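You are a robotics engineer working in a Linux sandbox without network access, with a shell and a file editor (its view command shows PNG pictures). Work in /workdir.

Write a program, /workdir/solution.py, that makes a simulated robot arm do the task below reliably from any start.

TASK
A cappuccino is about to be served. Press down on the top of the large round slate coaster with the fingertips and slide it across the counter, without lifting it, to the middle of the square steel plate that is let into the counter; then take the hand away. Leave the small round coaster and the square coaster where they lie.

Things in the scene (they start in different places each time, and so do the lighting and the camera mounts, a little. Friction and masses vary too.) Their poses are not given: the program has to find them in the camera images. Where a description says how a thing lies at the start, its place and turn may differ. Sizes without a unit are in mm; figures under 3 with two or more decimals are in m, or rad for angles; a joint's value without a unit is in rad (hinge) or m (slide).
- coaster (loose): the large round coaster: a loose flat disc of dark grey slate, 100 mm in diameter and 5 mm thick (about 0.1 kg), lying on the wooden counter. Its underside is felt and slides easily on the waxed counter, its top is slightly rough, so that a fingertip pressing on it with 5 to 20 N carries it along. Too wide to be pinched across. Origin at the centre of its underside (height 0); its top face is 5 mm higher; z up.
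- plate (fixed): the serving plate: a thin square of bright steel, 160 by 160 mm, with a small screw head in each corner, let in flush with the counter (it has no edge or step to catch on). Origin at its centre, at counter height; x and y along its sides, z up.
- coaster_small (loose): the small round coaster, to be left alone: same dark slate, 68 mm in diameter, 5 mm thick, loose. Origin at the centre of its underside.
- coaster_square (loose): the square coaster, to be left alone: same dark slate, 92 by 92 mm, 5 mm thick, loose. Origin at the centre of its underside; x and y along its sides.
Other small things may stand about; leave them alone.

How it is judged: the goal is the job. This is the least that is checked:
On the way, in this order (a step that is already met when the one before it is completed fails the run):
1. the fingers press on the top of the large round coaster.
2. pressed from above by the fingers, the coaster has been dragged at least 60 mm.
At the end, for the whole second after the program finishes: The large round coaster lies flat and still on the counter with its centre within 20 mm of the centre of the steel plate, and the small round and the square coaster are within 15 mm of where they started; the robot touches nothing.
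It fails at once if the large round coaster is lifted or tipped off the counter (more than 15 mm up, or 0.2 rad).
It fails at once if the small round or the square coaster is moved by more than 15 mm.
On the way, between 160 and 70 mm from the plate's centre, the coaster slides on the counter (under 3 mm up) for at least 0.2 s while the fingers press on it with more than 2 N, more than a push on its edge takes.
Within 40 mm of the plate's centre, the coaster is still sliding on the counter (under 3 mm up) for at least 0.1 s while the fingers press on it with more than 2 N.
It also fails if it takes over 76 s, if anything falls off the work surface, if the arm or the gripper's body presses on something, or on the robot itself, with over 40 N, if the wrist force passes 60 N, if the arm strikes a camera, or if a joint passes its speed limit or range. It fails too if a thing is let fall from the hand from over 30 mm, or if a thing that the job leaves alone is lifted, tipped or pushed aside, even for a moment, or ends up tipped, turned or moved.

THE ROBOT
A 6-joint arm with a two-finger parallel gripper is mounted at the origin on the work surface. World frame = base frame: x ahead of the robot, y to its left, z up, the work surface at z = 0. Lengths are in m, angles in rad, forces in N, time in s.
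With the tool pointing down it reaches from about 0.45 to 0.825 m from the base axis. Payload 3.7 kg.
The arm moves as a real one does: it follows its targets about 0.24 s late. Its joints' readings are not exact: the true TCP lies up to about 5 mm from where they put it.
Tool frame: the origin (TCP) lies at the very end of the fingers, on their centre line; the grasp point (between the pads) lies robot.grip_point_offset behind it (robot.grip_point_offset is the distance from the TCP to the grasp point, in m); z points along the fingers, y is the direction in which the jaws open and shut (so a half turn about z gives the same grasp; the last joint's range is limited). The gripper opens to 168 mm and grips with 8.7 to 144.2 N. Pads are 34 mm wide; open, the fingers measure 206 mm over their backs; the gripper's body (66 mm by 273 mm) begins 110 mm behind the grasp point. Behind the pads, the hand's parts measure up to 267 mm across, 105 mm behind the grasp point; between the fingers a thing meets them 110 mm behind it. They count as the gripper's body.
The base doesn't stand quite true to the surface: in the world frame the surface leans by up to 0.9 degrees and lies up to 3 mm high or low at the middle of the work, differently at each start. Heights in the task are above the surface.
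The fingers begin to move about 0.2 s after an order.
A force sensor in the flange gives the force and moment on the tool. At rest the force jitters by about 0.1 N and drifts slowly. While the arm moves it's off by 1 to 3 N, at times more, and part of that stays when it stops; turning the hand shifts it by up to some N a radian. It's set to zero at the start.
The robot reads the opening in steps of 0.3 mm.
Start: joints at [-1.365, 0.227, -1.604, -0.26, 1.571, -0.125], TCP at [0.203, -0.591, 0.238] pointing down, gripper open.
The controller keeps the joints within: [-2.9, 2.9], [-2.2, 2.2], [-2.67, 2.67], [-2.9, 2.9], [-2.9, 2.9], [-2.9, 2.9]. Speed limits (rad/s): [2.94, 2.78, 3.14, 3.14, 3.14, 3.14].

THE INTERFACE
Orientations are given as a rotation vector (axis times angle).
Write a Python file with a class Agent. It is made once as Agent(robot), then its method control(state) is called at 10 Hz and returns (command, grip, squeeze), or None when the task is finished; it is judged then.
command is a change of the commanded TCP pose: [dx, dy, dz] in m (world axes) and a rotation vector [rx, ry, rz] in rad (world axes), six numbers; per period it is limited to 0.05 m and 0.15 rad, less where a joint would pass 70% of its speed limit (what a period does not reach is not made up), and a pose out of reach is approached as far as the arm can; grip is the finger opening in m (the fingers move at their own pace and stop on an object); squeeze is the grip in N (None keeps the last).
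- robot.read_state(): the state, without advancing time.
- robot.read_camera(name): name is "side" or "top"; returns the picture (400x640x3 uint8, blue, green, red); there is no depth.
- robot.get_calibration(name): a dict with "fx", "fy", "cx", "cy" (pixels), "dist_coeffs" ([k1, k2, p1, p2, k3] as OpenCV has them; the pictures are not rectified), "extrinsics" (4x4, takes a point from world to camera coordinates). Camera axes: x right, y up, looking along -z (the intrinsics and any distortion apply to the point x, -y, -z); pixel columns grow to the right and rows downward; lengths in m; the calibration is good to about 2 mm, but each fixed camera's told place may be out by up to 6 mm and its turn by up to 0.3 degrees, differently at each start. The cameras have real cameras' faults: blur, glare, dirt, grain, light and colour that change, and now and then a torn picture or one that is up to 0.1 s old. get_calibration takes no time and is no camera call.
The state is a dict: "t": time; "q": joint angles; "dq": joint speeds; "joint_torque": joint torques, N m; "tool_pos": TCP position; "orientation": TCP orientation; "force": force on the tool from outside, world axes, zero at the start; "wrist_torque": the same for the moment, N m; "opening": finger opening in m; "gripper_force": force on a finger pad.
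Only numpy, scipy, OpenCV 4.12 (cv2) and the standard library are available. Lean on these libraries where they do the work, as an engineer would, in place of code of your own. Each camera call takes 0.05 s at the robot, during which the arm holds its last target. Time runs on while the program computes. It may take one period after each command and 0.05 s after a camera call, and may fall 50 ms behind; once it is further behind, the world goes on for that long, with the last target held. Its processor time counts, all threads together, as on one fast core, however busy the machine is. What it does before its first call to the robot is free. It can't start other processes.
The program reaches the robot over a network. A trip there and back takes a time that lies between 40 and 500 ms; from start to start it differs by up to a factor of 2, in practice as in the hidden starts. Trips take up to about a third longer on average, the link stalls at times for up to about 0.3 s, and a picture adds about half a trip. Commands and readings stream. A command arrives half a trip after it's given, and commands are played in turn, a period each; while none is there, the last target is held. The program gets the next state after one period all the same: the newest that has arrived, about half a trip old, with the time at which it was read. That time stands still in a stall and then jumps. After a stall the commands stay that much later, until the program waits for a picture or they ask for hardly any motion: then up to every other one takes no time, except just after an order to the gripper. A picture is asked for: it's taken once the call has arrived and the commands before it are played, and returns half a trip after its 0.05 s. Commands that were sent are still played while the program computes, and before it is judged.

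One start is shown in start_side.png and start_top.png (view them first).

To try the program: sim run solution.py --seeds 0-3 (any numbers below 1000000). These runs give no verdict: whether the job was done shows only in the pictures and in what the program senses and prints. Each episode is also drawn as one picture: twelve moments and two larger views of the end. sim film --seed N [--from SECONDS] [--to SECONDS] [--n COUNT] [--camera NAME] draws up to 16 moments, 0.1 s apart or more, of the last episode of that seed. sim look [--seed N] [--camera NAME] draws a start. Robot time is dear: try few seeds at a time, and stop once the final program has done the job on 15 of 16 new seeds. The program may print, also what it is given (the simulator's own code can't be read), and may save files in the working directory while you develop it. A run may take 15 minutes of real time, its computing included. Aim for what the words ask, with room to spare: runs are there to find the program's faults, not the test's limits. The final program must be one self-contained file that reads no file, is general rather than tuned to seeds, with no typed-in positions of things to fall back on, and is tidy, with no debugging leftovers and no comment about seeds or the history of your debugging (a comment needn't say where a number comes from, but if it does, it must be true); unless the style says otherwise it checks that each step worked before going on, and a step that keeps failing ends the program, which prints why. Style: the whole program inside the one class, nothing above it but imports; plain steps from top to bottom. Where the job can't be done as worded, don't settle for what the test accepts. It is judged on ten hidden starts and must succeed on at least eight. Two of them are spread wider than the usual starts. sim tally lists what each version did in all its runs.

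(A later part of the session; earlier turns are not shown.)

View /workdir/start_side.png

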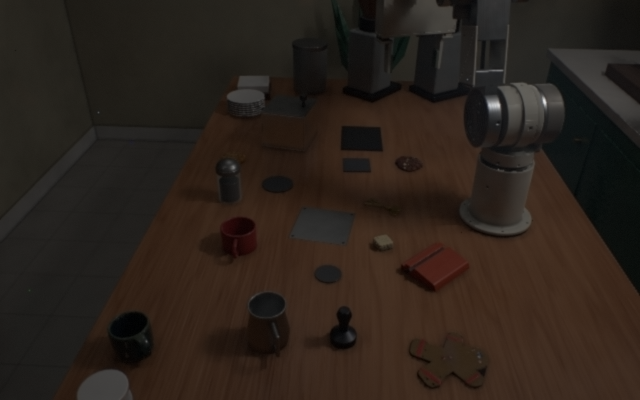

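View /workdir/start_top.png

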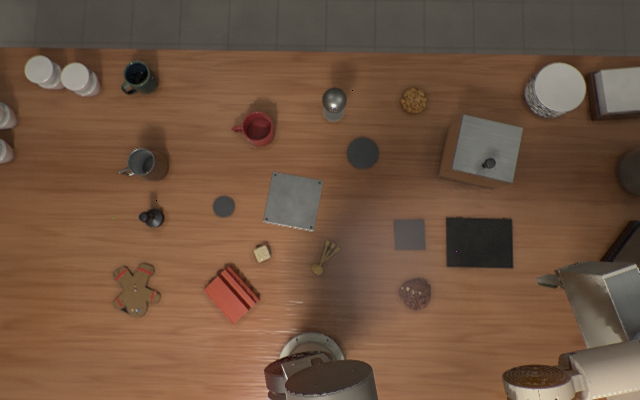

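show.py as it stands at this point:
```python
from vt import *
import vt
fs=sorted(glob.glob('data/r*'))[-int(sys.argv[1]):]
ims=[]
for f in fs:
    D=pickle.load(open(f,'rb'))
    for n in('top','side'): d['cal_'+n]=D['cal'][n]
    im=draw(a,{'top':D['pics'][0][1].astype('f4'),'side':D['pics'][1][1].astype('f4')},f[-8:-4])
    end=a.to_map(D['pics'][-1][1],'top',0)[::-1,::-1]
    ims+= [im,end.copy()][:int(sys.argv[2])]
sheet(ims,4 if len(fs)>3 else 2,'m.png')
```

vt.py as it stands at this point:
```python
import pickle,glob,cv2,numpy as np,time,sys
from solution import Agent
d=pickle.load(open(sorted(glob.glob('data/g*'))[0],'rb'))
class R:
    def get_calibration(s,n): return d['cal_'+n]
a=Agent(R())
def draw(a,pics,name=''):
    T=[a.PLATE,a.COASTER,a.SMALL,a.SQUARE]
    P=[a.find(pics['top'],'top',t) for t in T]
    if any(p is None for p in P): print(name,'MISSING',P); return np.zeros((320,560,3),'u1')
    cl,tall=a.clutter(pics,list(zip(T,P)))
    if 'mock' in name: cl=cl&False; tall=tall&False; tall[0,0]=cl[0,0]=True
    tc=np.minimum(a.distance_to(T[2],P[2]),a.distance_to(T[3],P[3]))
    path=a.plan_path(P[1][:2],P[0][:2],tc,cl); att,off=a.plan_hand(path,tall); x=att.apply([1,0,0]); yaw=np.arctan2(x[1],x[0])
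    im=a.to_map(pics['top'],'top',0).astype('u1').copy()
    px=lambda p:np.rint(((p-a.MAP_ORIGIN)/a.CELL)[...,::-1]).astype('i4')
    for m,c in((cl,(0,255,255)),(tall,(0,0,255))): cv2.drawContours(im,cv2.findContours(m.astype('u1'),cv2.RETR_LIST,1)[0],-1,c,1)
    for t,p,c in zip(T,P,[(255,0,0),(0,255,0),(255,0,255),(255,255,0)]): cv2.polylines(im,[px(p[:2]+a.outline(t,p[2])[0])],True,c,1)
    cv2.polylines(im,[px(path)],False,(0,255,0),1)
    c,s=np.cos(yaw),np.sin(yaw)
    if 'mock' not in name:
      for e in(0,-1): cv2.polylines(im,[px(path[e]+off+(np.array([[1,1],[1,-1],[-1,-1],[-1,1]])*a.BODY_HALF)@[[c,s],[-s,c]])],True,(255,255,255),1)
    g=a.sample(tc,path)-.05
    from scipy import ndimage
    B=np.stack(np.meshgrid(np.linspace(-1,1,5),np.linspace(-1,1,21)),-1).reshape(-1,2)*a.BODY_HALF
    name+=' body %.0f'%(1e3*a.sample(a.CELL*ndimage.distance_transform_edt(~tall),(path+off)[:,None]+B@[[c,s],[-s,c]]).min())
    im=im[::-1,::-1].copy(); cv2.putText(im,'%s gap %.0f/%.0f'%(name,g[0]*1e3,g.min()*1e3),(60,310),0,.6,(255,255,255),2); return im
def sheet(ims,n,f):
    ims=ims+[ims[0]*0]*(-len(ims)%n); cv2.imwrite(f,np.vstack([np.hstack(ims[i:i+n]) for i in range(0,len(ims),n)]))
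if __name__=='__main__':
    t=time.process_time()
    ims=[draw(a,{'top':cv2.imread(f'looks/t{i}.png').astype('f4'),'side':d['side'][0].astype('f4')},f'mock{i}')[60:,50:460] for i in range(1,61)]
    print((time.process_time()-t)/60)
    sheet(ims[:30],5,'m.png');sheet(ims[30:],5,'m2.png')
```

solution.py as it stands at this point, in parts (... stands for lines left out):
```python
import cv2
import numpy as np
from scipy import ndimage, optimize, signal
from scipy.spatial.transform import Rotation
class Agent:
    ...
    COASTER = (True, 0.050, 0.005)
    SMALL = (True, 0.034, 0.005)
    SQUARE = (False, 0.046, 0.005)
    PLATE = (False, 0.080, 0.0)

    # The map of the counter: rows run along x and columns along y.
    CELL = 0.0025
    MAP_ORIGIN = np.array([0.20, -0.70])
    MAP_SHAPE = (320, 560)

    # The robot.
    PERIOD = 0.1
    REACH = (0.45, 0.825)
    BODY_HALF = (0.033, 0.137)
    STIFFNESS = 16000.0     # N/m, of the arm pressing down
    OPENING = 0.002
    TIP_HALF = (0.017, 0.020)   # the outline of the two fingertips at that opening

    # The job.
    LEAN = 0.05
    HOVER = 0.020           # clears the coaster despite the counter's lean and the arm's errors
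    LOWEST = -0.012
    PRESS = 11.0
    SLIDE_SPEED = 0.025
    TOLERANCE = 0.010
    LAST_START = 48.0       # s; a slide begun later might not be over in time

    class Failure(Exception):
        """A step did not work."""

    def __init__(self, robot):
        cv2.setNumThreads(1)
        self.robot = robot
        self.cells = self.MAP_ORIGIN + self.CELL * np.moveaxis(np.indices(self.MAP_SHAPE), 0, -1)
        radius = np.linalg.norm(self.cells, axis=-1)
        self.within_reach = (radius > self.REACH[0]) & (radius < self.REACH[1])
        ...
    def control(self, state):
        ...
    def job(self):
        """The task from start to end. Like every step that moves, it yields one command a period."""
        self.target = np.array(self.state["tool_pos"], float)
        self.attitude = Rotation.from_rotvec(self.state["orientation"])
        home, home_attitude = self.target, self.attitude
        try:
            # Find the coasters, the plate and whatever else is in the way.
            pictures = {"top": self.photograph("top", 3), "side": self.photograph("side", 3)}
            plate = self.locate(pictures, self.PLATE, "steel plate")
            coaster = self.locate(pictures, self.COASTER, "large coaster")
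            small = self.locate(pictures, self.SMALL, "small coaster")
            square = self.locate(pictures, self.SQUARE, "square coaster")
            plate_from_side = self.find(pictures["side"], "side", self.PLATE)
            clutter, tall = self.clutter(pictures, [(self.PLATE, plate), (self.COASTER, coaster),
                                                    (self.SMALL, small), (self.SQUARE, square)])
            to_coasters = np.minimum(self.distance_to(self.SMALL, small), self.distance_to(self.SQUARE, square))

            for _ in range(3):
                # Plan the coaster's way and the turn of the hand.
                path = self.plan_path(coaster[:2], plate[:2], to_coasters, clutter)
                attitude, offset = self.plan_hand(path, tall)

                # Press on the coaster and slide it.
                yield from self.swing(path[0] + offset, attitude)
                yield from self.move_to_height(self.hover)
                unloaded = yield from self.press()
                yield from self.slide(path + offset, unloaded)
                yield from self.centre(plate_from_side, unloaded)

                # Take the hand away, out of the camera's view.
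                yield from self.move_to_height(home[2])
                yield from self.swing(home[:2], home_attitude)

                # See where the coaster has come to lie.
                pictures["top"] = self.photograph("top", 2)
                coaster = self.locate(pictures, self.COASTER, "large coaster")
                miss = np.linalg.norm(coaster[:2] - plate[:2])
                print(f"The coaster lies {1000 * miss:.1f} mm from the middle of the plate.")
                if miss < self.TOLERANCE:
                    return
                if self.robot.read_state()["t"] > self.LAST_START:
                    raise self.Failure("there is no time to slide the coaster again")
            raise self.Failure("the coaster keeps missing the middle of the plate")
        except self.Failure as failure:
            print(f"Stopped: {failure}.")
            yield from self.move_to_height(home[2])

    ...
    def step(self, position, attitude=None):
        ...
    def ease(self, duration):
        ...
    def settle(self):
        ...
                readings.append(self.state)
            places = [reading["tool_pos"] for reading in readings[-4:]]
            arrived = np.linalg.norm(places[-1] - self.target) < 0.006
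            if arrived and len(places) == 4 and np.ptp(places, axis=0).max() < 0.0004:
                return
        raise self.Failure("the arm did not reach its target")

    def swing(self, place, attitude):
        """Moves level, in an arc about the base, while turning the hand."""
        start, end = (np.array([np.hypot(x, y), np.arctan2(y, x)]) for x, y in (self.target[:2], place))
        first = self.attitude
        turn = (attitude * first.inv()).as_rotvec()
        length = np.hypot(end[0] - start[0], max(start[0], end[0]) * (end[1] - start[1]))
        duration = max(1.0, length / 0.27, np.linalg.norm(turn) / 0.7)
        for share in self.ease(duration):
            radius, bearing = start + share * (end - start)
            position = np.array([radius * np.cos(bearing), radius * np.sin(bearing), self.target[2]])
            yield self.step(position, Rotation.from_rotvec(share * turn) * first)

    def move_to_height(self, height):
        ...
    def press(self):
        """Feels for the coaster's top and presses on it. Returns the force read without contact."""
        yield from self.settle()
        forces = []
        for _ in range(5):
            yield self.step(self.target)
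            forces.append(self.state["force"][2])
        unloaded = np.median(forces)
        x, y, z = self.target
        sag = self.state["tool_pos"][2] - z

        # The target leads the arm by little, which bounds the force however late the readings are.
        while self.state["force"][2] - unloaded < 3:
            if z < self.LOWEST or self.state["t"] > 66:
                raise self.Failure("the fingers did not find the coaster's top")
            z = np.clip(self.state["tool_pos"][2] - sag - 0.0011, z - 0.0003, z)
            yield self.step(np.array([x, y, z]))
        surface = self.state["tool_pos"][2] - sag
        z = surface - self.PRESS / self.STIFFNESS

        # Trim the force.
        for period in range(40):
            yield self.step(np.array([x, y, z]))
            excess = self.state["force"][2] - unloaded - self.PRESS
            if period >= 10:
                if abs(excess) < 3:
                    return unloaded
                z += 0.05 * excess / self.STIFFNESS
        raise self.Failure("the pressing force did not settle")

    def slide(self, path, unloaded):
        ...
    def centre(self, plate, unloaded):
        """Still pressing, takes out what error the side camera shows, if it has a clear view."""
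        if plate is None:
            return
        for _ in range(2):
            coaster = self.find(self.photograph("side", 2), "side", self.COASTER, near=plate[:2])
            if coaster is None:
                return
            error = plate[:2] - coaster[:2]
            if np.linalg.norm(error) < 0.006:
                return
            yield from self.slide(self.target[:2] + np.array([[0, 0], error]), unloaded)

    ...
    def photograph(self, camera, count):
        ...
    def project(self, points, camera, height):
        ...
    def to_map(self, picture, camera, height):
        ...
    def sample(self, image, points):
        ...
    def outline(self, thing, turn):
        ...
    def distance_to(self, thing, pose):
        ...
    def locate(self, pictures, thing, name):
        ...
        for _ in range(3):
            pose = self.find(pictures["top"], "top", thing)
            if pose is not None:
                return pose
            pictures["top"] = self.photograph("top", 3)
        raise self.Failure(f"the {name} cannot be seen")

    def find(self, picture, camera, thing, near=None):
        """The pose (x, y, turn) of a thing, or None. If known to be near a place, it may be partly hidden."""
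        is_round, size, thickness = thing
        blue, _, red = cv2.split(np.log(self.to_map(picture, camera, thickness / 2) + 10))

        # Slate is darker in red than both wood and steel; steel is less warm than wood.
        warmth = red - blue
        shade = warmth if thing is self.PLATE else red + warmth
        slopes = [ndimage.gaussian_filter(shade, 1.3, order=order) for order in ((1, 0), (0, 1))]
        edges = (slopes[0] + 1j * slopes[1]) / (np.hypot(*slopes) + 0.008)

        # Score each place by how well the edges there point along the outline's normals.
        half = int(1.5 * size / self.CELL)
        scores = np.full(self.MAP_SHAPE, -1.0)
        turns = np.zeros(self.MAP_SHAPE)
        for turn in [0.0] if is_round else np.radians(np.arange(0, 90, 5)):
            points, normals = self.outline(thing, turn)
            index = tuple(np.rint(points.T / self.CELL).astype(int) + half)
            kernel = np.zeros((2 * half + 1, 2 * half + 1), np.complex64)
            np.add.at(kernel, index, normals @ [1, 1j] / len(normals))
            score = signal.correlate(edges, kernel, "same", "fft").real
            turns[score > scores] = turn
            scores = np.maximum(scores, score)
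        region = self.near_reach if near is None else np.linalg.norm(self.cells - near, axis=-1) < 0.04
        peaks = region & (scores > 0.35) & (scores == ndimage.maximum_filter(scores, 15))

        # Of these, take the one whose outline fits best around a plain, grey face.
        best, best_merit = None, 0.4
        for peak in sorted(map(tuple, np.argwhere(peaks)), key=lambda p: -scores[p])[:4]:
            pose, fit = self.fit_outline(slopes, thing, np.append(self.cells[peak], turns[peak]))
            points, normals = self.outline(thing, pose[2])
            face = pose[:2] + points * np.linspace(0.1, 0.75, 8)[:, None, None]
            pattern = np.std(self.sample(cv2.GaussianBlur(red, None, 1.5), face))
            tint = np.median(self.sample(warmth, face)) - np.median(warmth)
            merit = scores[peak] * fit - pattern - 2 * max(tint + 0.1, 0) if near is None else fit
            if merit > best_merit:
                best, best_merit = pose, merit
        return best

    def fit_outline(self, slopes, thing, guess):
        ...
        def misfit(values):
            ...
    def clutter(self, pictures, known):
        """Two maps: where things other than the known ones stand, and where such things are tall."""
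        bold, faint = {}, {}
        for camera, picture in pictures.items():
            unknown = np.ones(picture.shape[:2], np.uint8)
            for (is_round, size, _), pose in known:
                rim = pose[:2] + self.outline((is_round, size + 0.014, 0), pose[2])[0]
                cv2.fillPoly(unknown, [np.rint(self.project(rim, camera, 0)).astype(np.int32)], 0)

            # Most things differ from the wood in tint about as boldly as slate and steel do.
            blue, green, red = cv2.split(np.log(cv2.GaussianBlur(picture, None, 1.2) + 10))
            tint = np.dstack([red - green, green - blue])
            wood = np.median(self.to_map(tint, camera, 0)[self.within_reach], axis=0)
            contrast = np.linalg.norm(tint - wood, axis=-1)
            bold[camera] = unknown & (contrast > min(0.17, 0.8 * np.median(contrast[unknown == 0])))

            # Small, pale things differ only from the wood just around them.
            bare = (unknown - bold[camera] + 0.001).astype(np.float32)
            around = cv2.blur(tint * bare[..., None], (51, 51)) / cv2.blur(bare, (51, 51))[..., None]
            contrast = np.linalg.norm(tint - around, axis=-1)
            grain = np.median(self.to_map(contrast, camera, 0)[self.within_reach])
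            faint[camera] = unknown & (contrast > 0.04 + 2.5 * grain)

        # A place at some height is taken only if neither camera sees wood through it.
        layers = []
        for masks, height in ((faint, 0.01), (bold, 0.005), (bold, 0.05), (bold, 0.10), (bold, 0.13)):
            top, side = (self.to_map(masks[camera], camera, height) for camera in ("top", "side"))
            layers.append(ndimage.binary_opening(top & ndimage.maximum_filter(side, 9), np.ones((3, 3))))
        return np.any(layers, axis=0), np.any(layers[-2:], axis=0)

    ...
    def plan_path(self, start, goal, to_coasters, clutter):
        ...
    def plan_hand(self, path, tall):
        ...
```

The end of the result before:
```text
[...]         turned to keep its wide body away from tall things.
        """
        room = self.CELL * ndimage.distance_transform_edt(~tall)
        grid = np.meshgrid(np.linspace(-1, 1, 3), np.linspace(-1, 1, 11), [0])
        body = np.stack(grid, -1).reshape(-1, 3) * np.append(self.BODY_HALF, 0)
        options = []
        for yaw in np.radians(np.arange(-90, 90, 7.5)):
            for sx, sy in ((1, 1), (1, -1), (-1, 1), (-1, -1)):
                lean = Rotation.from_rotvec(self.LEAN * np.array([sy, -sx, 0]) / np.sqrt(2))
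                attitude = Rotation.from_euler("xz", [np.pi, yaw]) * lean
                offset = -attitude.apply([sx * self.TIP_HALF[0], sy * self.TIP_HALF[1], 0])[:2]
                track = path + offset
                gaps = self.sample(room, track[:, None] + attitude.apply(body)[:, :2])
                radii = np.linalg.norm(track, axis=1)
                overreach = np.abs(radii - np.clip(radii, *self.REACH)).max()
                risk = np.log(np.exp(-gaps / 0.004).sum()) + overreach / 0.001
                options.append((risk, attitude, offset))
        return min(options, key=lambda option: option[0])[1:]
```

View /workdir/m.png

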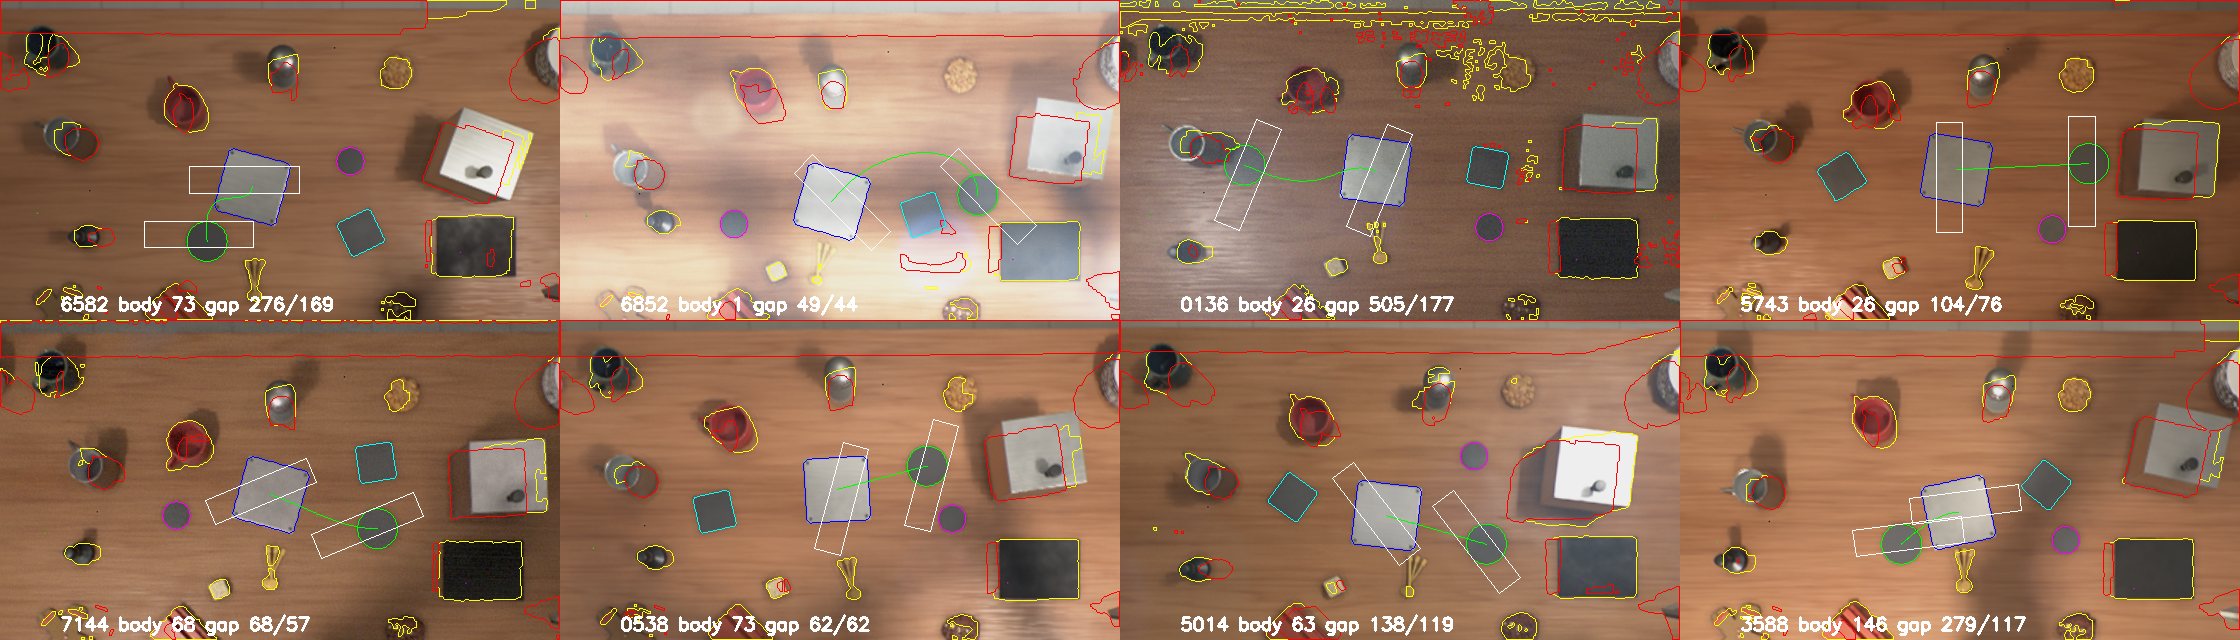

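```bash
cd /workdir; python3 - <<'E'
s=open('solution.py').read()
def rep(a,b):
    global s
    assert s.count(a)==1,a
    s=s.replace(a,b)
rep('''        layers = []
        for masks, height in ((faint, 0.01), (bold, 0.005), (bold, 0.05), (bold, 0.10), (bold, 0.13)):
            top, side = (self.to_map(masks[camera], camera, height) for camera in ("top", "side"))
            layers.append(ndimage.binary_opening(top & ndimage.maximum_filter(side, 9), np.ones((3, 3))))
        return np.any(layers, axis=0), np.any(layers[-2:], axis=0)
''','''        def taken(masks, height):
            top, side = (self.to_map(masks[camera], camera, height) for camera in ("top", "side"))
            return ndimage.binary_opening(top & ndimage.maximum_filter(side, 9), np.ones((3, 3)))

        tall = taken(bold, self.BODY_HEIGHT) | taken(bold, self.BODY_HEIGHT + 0.015)
        low = taken(faint, 0.01) | taken(bold, 0.005) | taken(bold, 0.05) | taken(bold, 0.09)
        return low | tall, tall
''')
a=s.index("    # The robot.");b=s.index("    class Failure")
s=s[:a]+'''    # The robot.
    PERIOD = 0.1
    REACH = (0.45, 0.825)
    BODY_HALF = (0.033, 0.137)      # half the gripper body's outline
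    BODY_HEIGHT = 0.112             # things lower than this pass under the body
    OPENING = 0.002
    TIP_HALF = (0.017, 0.020)       # half the outline of both fingertips at that opening
    STIFFNESS = 16000.0             # N/m, of the arm pressing down

    # The job.
    LEAN = 0.05                     # rad, more than the counter leans
    HOVER = 0.020                   # clears the coaster despite the counter's lean and the arm's errors
    LOWEST = -0.012                 # the coaster's top cannot lie below this
    PRESS = 12.0                    # N
    SLIDE_SPEED = 0.025             # m/s
    TOLERANCE = 0.010
    LAST_ATTEMPT = 48.0             # s; an attempt begun later might not be over in time
    LAST_TOUCH = 60.0               # s; later than this, no touch or correction is begun

'''+s[b:]
rep("self.LAST_START","self.LAST_ATTEMPT")
rep('self.state["t"] > 66','self.state["t"] > self.LAST_TOUCH')
rep("best, best_merit = None, 0.4","best, best_merit = None, 0.5")
rep('''                yield from self.move_to_height(self.hover)
''','''                yield from self.shut_fingers()
                yield from self.move_to_height(self.hover)
''')
rep('''    def swing(''','''    def shut_fingers(self):
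        """Waits for the fingers, which are ordered shut from the first period on."""
        for _ in range(40):
            if self.state["opening"] < self.OPENING + 0.01:
                return
            yield self.step(self.target)
        raise self.Failure("the fingers did not shut")

    def swing(''')
rep('''                # See where the coaster has come to lie.
                pictures["top"] = self.photograph("top", 2)
''','''                # See where the coasters have come to lie.
                pictures["top"] = self.photograph("top", 3)
                self.check_unmoved(pictures["top"], self.SMALL, small, "small coaster")
                self.check_unmoved(pictures["top"], self.SQUARE, square, "square coaster")
''')
rep('''    def find(self''','''    def check_unmoved(self, picture, thing, pose, name):
        """Fails if the top picture shows that a thing has left its place."""
        now = self.find(picture, "top", thing, near=pose[:2])
        if now is None:
            print(f"The {name} could not be checked.")
        elif np.linalg.norm(now[:2] - pose[:2]) > self.TOLERANCE:
            raise self.Failure(f"the {name} has been moved")

    def find(self''')
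rep('''        if plate is None:
            return
        for _ in range(2):
''','''        for _ in range(2):
            if plate is None or self.state["t"] > self.LAST_TOUCH:
                return
''')
rep('''            merit = scores[peak] * fit - pattern - 2 * max(tint + 0.1, 0) if near is None else fit
''','''            merit = fit if near is not None else scores[peak] * fit - pattern - 2 * max(tint + 0.1, 0)
''')
open('solution.py','w').write(s)
m=open('mkdev.sh').read()
m=m.replace("        if c=='side':","        if c=='top' and near is not None and r is not None: print('moved %.1f'%(1e3*np.linalg.norm(r[:2]-near)),end=' ')\n        if c=='side':")
open('mkdev.sh','w').write(m)
E
sed 's/^            if merit > best_merit:/            self.M.append(merit)\n&/' solution.py > soldbg.py
python3 - <<'E'
import re
src=open('vt.py').read().split('def draw')[0].replace('from solution','from soldbg');exec(src)
R_={t:[] for t in (a.PLATE,a.COASTER,a.SMALL,a.SQUARE)}
for i in range(1,61):
    im=cv2.imread(f'looks/t{i}.png').astype('f4')
    for t in R_:
        a.M=[];a.find(im,'top',t);R_[t].append((sorted(a.M)[::-1]+[0])[:2])
for t,v in R_.items(): v=np.array(v);print(t,'best min',np.sort(v[:,0])[:3].round(2),'rival max',np.sort(v[:,1])[-3:].round(2),'margin',(v[:,0]-v[:,1]).min().round(2))
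E
python3 show.py 8 1
```

View /workdir/m.png

```text
(False, 0.08, 0.0) best min [0.67 0.71 0.72] rival max [0.35 0.37 0.42] margin 0.29
(True, 0.05, 0.005) best min [0.62 0.7  0.8 ] rival max [0.37 0.42 0.47] margin 0.41
(True, 0.034, 0.005) best min [0.83 0.85 0.86] rival max [0.81 0.82 0.83] margin 0.09
(False, 0.046, 0.005) best min [0.69 0.7  0.73] rival max [0.39 0.39 0.44] margin 0.32
```

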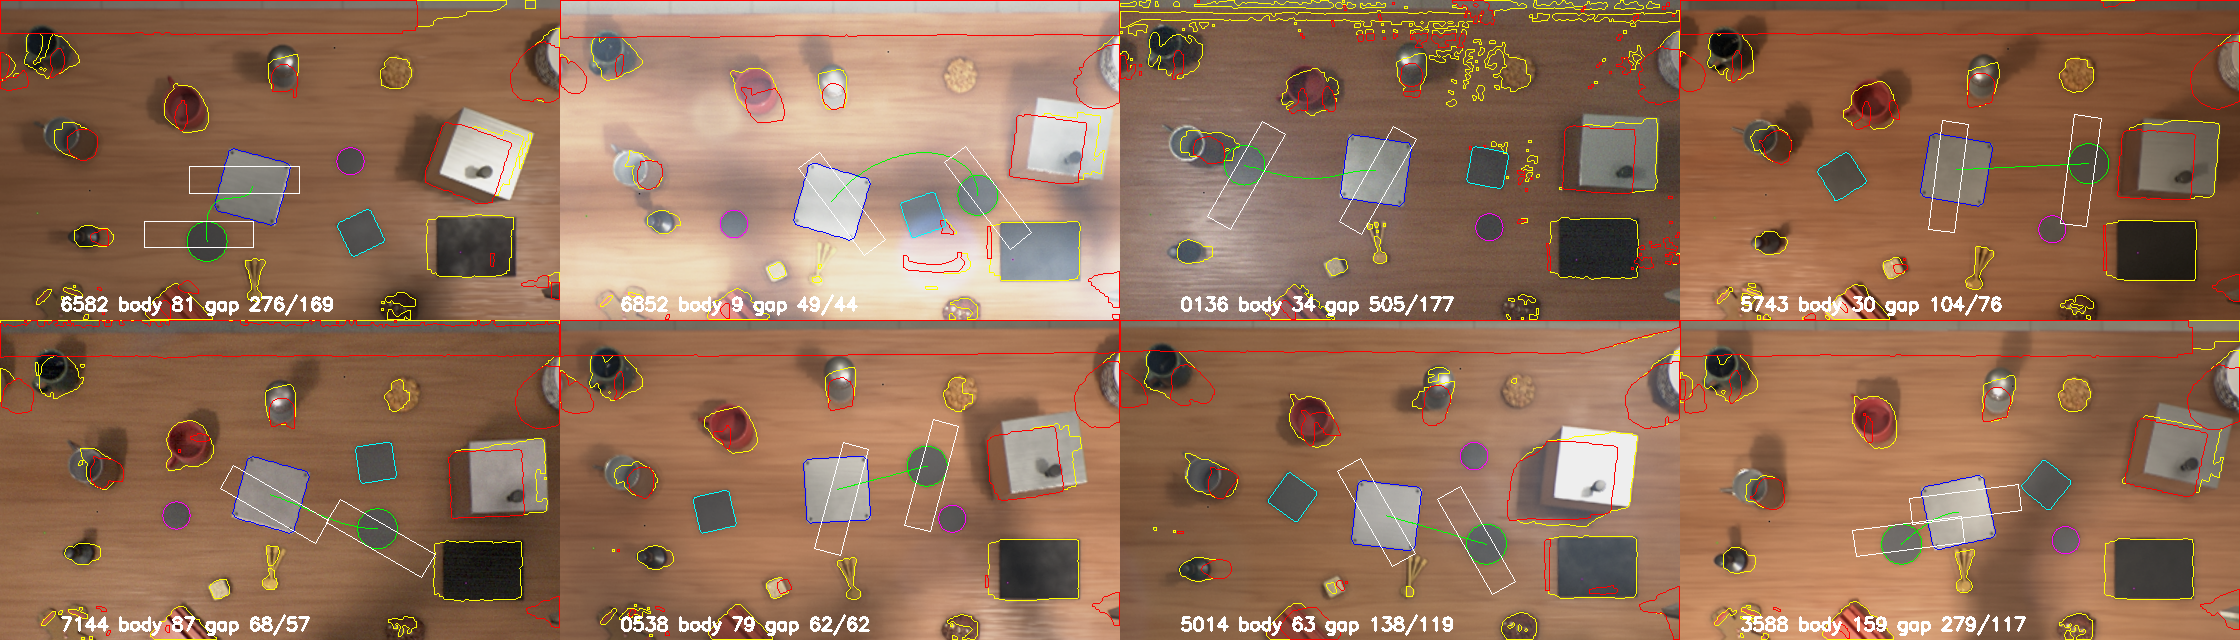

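```bash
cd /workdir; sim run solution.py --seeds 200-203; sim run solution.py --seeds 204-207
```

```text
seed 200: ran (47.66 s, 1.01 s of it while the program computed)
  peaks (forces smoothed over 0.04 s; joint_speed as a share of its limit): {'wrist_N': 15.37, 'joint_speed': 0.22}
  printed:
    The coaster lies 0.9 mm from the middle of the plate.
seed 201: ran (42.0 s, 1.01 s of it while the program computed)
  peaks (forces smoothed over 0.04 s; joint_speed as a share of its limit): {'wrist_N': 14.0, 'joint_speed': 0.22}
  printed:
    The coaster lies 3.7 mm from the middle of the plate.
seed 202: ran (42.42 s, 0.87 s of it while the program computed)
  peaks (forces smoothed over 0.04 s; joint_speed as a share of its limit): {'wrist_N': 16.5, 'joint_speed': 0.21}
  printed:
    The coaster lies 3.4 mm from the middle of the plate.
seed 203: ran (36.46 s, 0.98 s of it while the program computed)
  peaks (forces smoothed over 0.04 s; joint_speed as a share of its limit): {'wrist_N': 12.79, 'joint_speed': 0.21}
  printed:
    The coaster lies 1.2 mm from the middle of the plate.
seed 200 drawn, picture: /workdir/pics/film_19_200.png
seed 201 drawn, picture: /workdir/pics/film_19_201.png
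seed 202 drawn, picture: /workdir/pics/film_19_202.png
seed 203 drawn, picture: /workdir/pics/film_19_203.png
4 run
seed 204: ran (35.65 s, 1.02 s of it while the program computed)
  peaks (forces smoothed over 0.04 s; joint_speed as a share of its limit): {'wrist_N': 15.55, 'joint_speed': 0.22}
  printed:
    The coaster lies 3.0 mm from the middle of the plate.
seed 205: ran (47.1 s, 0.93 s of it while the program computed)
  peaks (forces smoothed over 0.04 s; joint_speed as a share of its limit): {'wrist_N': 16.7, 'joint_speed': 0.21}
  printed:
    The coaster lies 2.6 mm from the middle of the plate.
seed 206: ran (52.22 s, 0.93 s of it while the program computed)
  peaks (forces smoothed over 0.04 s; joint_speed as a share of its limit): {'wrist_N': 15.99, 'joint_speed': 0.22}
  printed:
    The coaster lies 1.6 mm from the middle of the plate.
seed 207: ran (43.58 s, 0.97 s of it while the program computed)
  peaks (forces smoothed over 0.04 s; joint_speed as a share of its limit): {'wrist_N': 16.52, 'joint_speed': 0.23}
  printed:
    The coaster lies 2.4 mm from the middle of the plate.
seed 204 drawn, picture: /workdir/pics/film_23_204.png
seed 205 drawn, picture: /workdir/pics/film_23_205.png
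seed 206 drawn, picture: /workdir/pics/film_23_206.png
seed 207 drawn, picture: /workdir/pics/film_23_207.png
4 run
```

```bash
cd /workdir; cat > ends.py <<'E'
import cv2,glob,sys,numpy as np,subprocess
ims=[]
for s in range(int(sys.argv[1]),int(sys.argv[2])+1):
    f=cv2.imread(glob.glob(f'pics/film_*_{s}.png')[0])
    o=subprocess.run(f'sim look --seed {s} --camera top',shell=True,capture_output=True,text=True).stdout.split()[-1]
    st=cv2.imread(o)[40:340,70:570]; e=f[675:,:600]; e=cv2.resize(e,(533,400))
    e=cv2.resize(f[675:,:600],(533,400),interpolation=cv2.INTER_AREA)[40:340,17:517]
    st=st.copy();cv2.putText(st,str(s),(5,290),0,.8,(255,255,255),2);ims.append(np.hstack([st,e]))
cv2.imwrite('m.png',np.vstack([np.hstack(ims[i:i+2]) for i in range(0,len(ims),2)]))
E
python3 ends.py 200 207
```

View /workdir/m.png

View /workdir/pics/film_23_206.png

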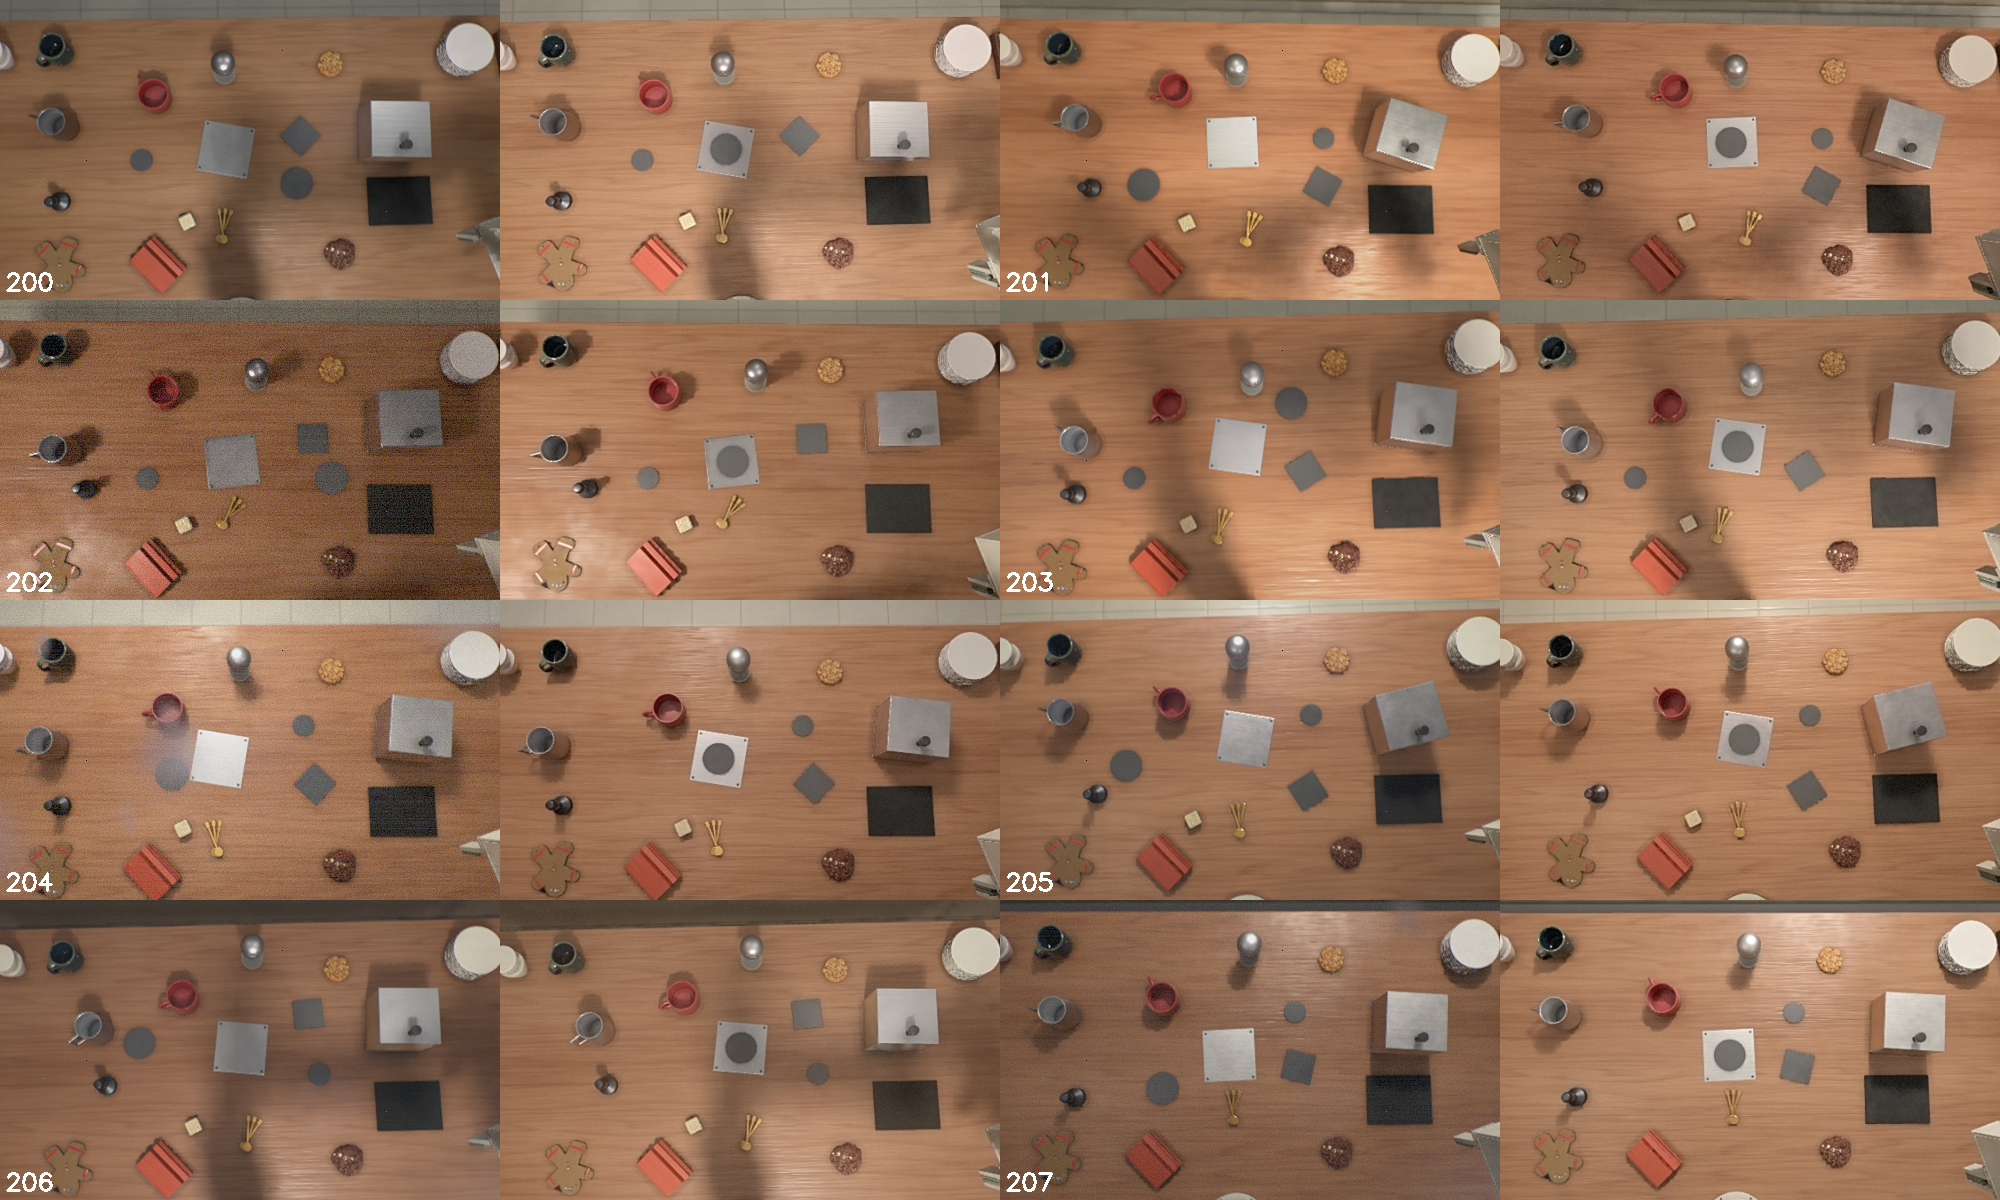

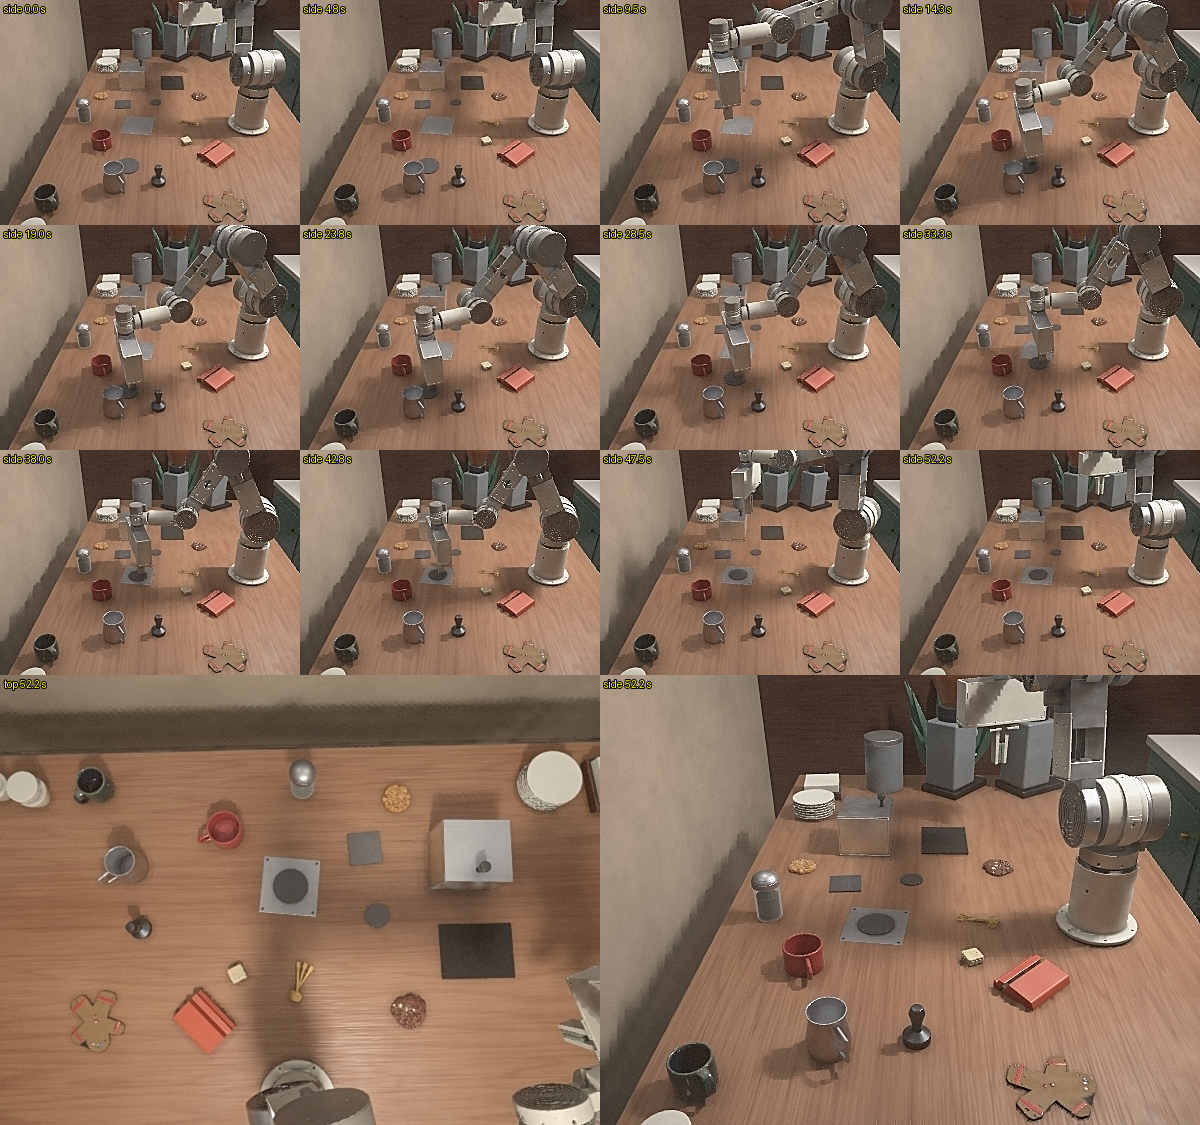

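```bash
cd /workdir; sim run solution.py --seeds 208-211 | grep -v drawn; sim run solution.py --seeds 212-215 | grep -v drawn; python3 ends.py 208 215; sim tally
```

View /workdir/m.png

```text
seed 208: ran (43.77 s, 0.93 s of it while the program computed)
  peaks (forces smoothed over 0.04 s; joint_speed as a share of its limit): {'wrist_N': 13.81, 'joint_speed': 0.2}
  printed:
    The coaster lies 1.8 mm from the middle of the plate.
seed 209: ran (40.85 s, 0.93 s of it while the program computed)
  peaks (forces smoothed over 0.04 s; joint_speed as a share of its limit): {'wrist_N': 16.56, 'joint_speed': 0.22}
  printed:
    The coaster lies 4.3 mm from the middle of the plate.
seed 210: ran (43.58 s, 0.99 s of it while the program computed)
  peaks (forces smoothed over 0.04 s; joint_speed as a share of its limit): {'wrist_N': 13.41, 'joint_speed': 0.21}
  printed:
    The coaster lies 1.9 mm from the middle of the plate.
seed 211: ran (48.73 s, 1.14 s of it while the program computed)
  peaks (forces smoothed over 0.04 s; joint_speed as a share of its limit): {'wrist_N': 15.25, 'joint_speed': 0.22}
  printed:
    The coaster lies 2.6 mm from the middle of the plate.
4 run
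seed 212: ran (34.65 s, 1.07 s of it while the program computed)
  peaks (forces smoothed over 0.04 s; joint_speed as a share of its limit): {'wrist_N': 14.95, 'joint_speed': 0.22}
  printed:
    The coaster lies 1.5 mm from the middle of the plate.
seed 213: ran (42.73 s, 1.03 s of it while the program computed)
  peaks (forces smoothed over 0.04 s; joint_speed as a share of its limit): {'wrist_N': 14.21, 'joint_speed': 0.21}
  printed:
    The coaster lies 1.8 mm from the middle of the plate.
seed 214: ran (37.78 s, 0.97 s of it while the program computed)
  peaks (forces smoothed over 0.04 s; joint_speed as a share of its limit): {'wrist_N': 12.47, 'joint_speed': 0.22}
  printed:
    The coaster lies 2.7 mm from the middle of the plate.
seed 215: ran (35.72 s, 0.99 s of it while the program computed)
  peaks (forces smoothed over 0.04 s; joint_speed as a share of its limit): {'wrist_N': 13.18, 'joint_speed': 0.21}
  printed:
    The coaster lies 2.9 mm from the middle of the plate.
4 run
version 1, grab.py: 1 runs, on seeds 0; peak wrist force 0 N, highest fall 0 mm, largest shift of a thing to be left alone 0 mm
version 2, probe.py: 1 runs, on seeds 0; peak wrist force 21 N, highest fall 0 mm, largest shift of a thing to be left alone 0 mm
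version 3, dev.py: 3 runs, on seeds 11,13,19; peak wrist force 15 N, highest fall 0 mm, largest shift of a thing to be left alone 0 mm
version 4, exp.py: 1 runs, on seeds 19; peak wrist force 16 N, highest fall 0 mm, largest shift of a thing to be left alone 0 mm
version 5, probe2.py: 1 runs, on seeds 0; peak wrist force 1 N, highest fall 0 mm, largest shift of a thing to be left alone 0 mm
version 6, exp.py: 1 runs, on seeds 19; peak wrist force 16 N, highest fall 0 mm, largest shift of a thing to be left alone 0 mm
version 7, dev.py: 2 runs, on seeds 11,13; peak wrist force 14 N, highest fall 0 mm, largest shift of a thing to be left alone 0 mm
version 8, dev.py: 5 runs, on seeds 51,100-103; peak wrist force 15 N, highest fall 0 mm, largest shift of a thing to be left alone 0 mm
version 9, solution.py as it stands: 16 runs, on seeds 200-215; peak wrist force 17 N, highest fall 0 mm, largest shift of a thing to be left alone 0 mm
```

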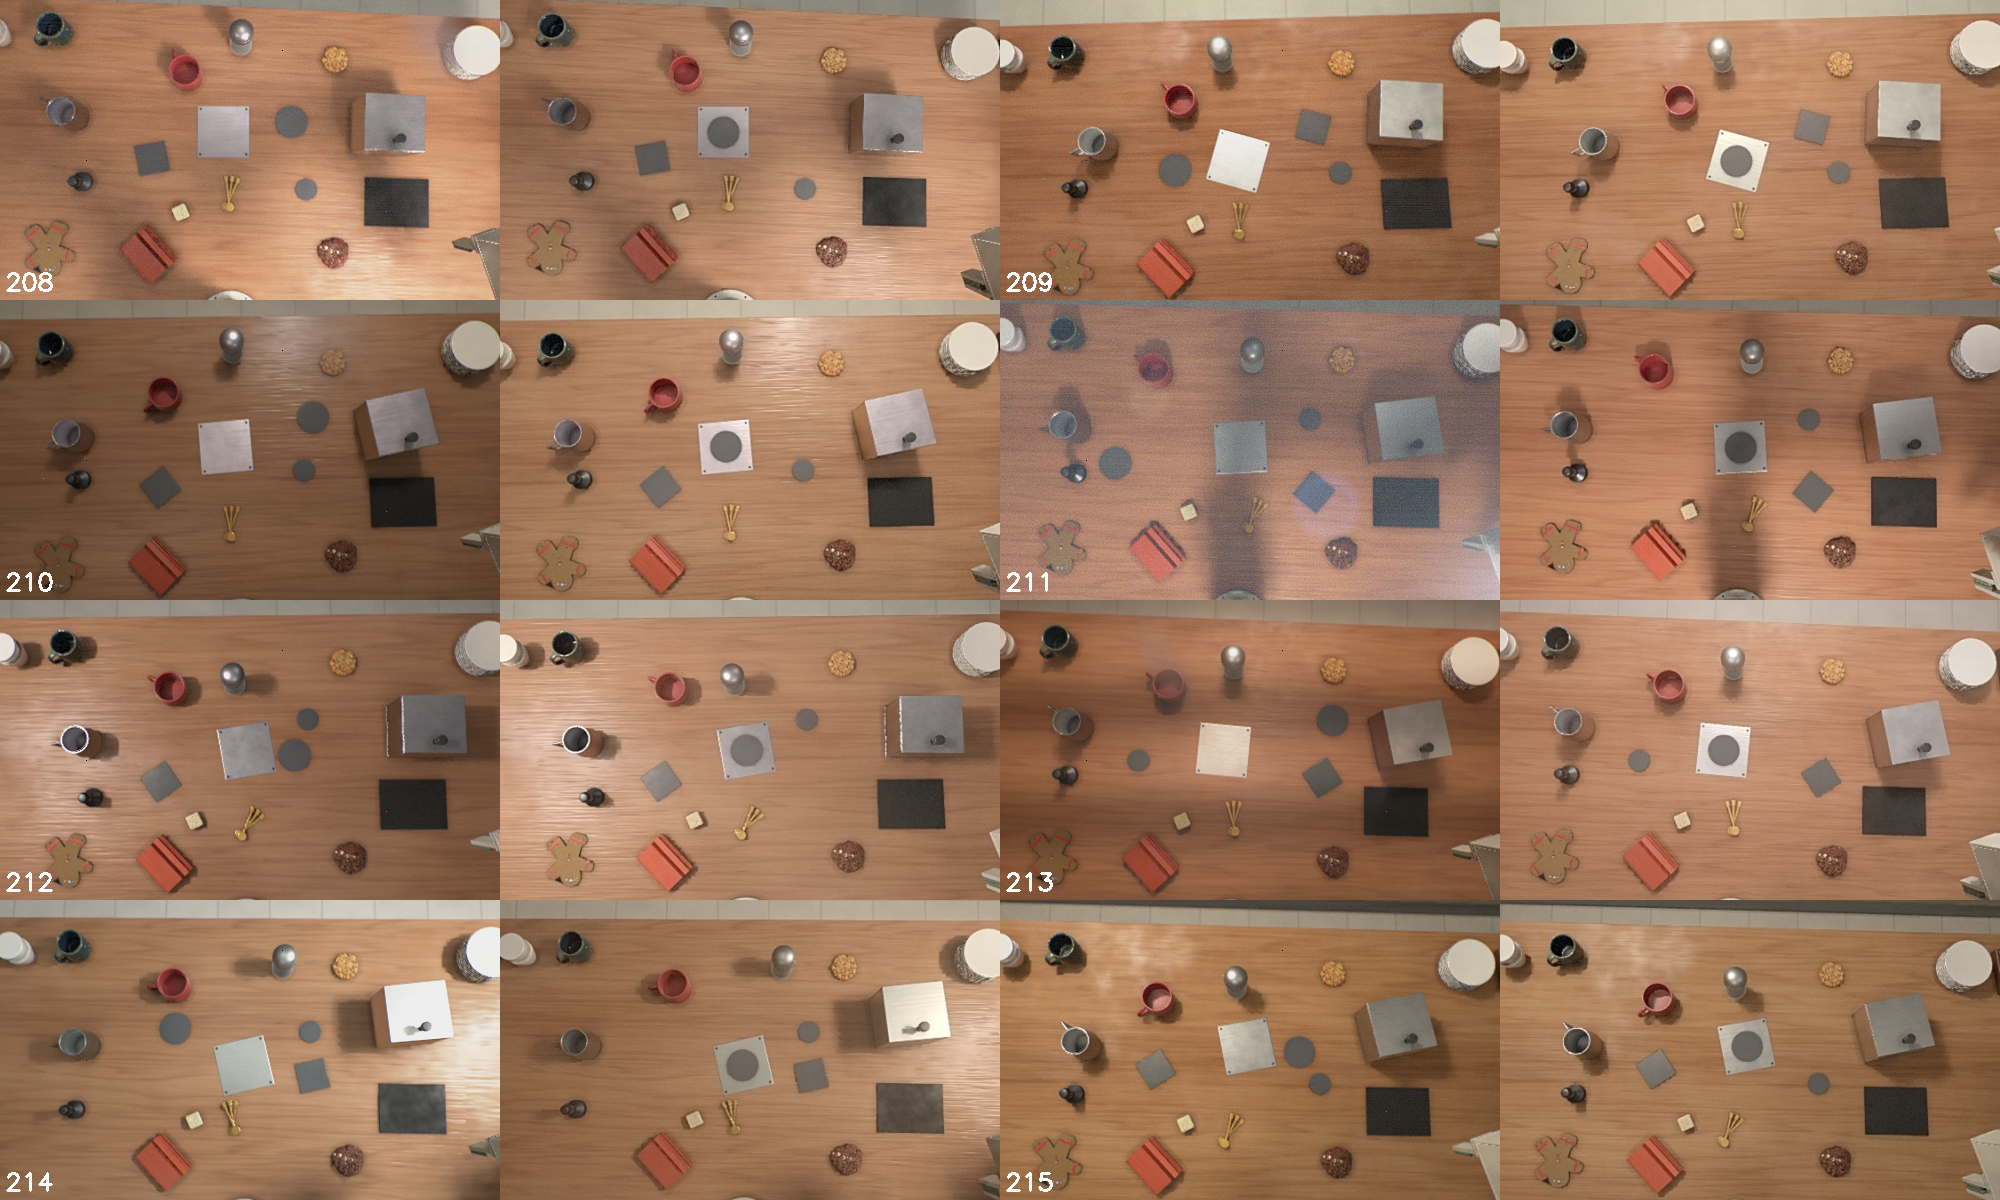

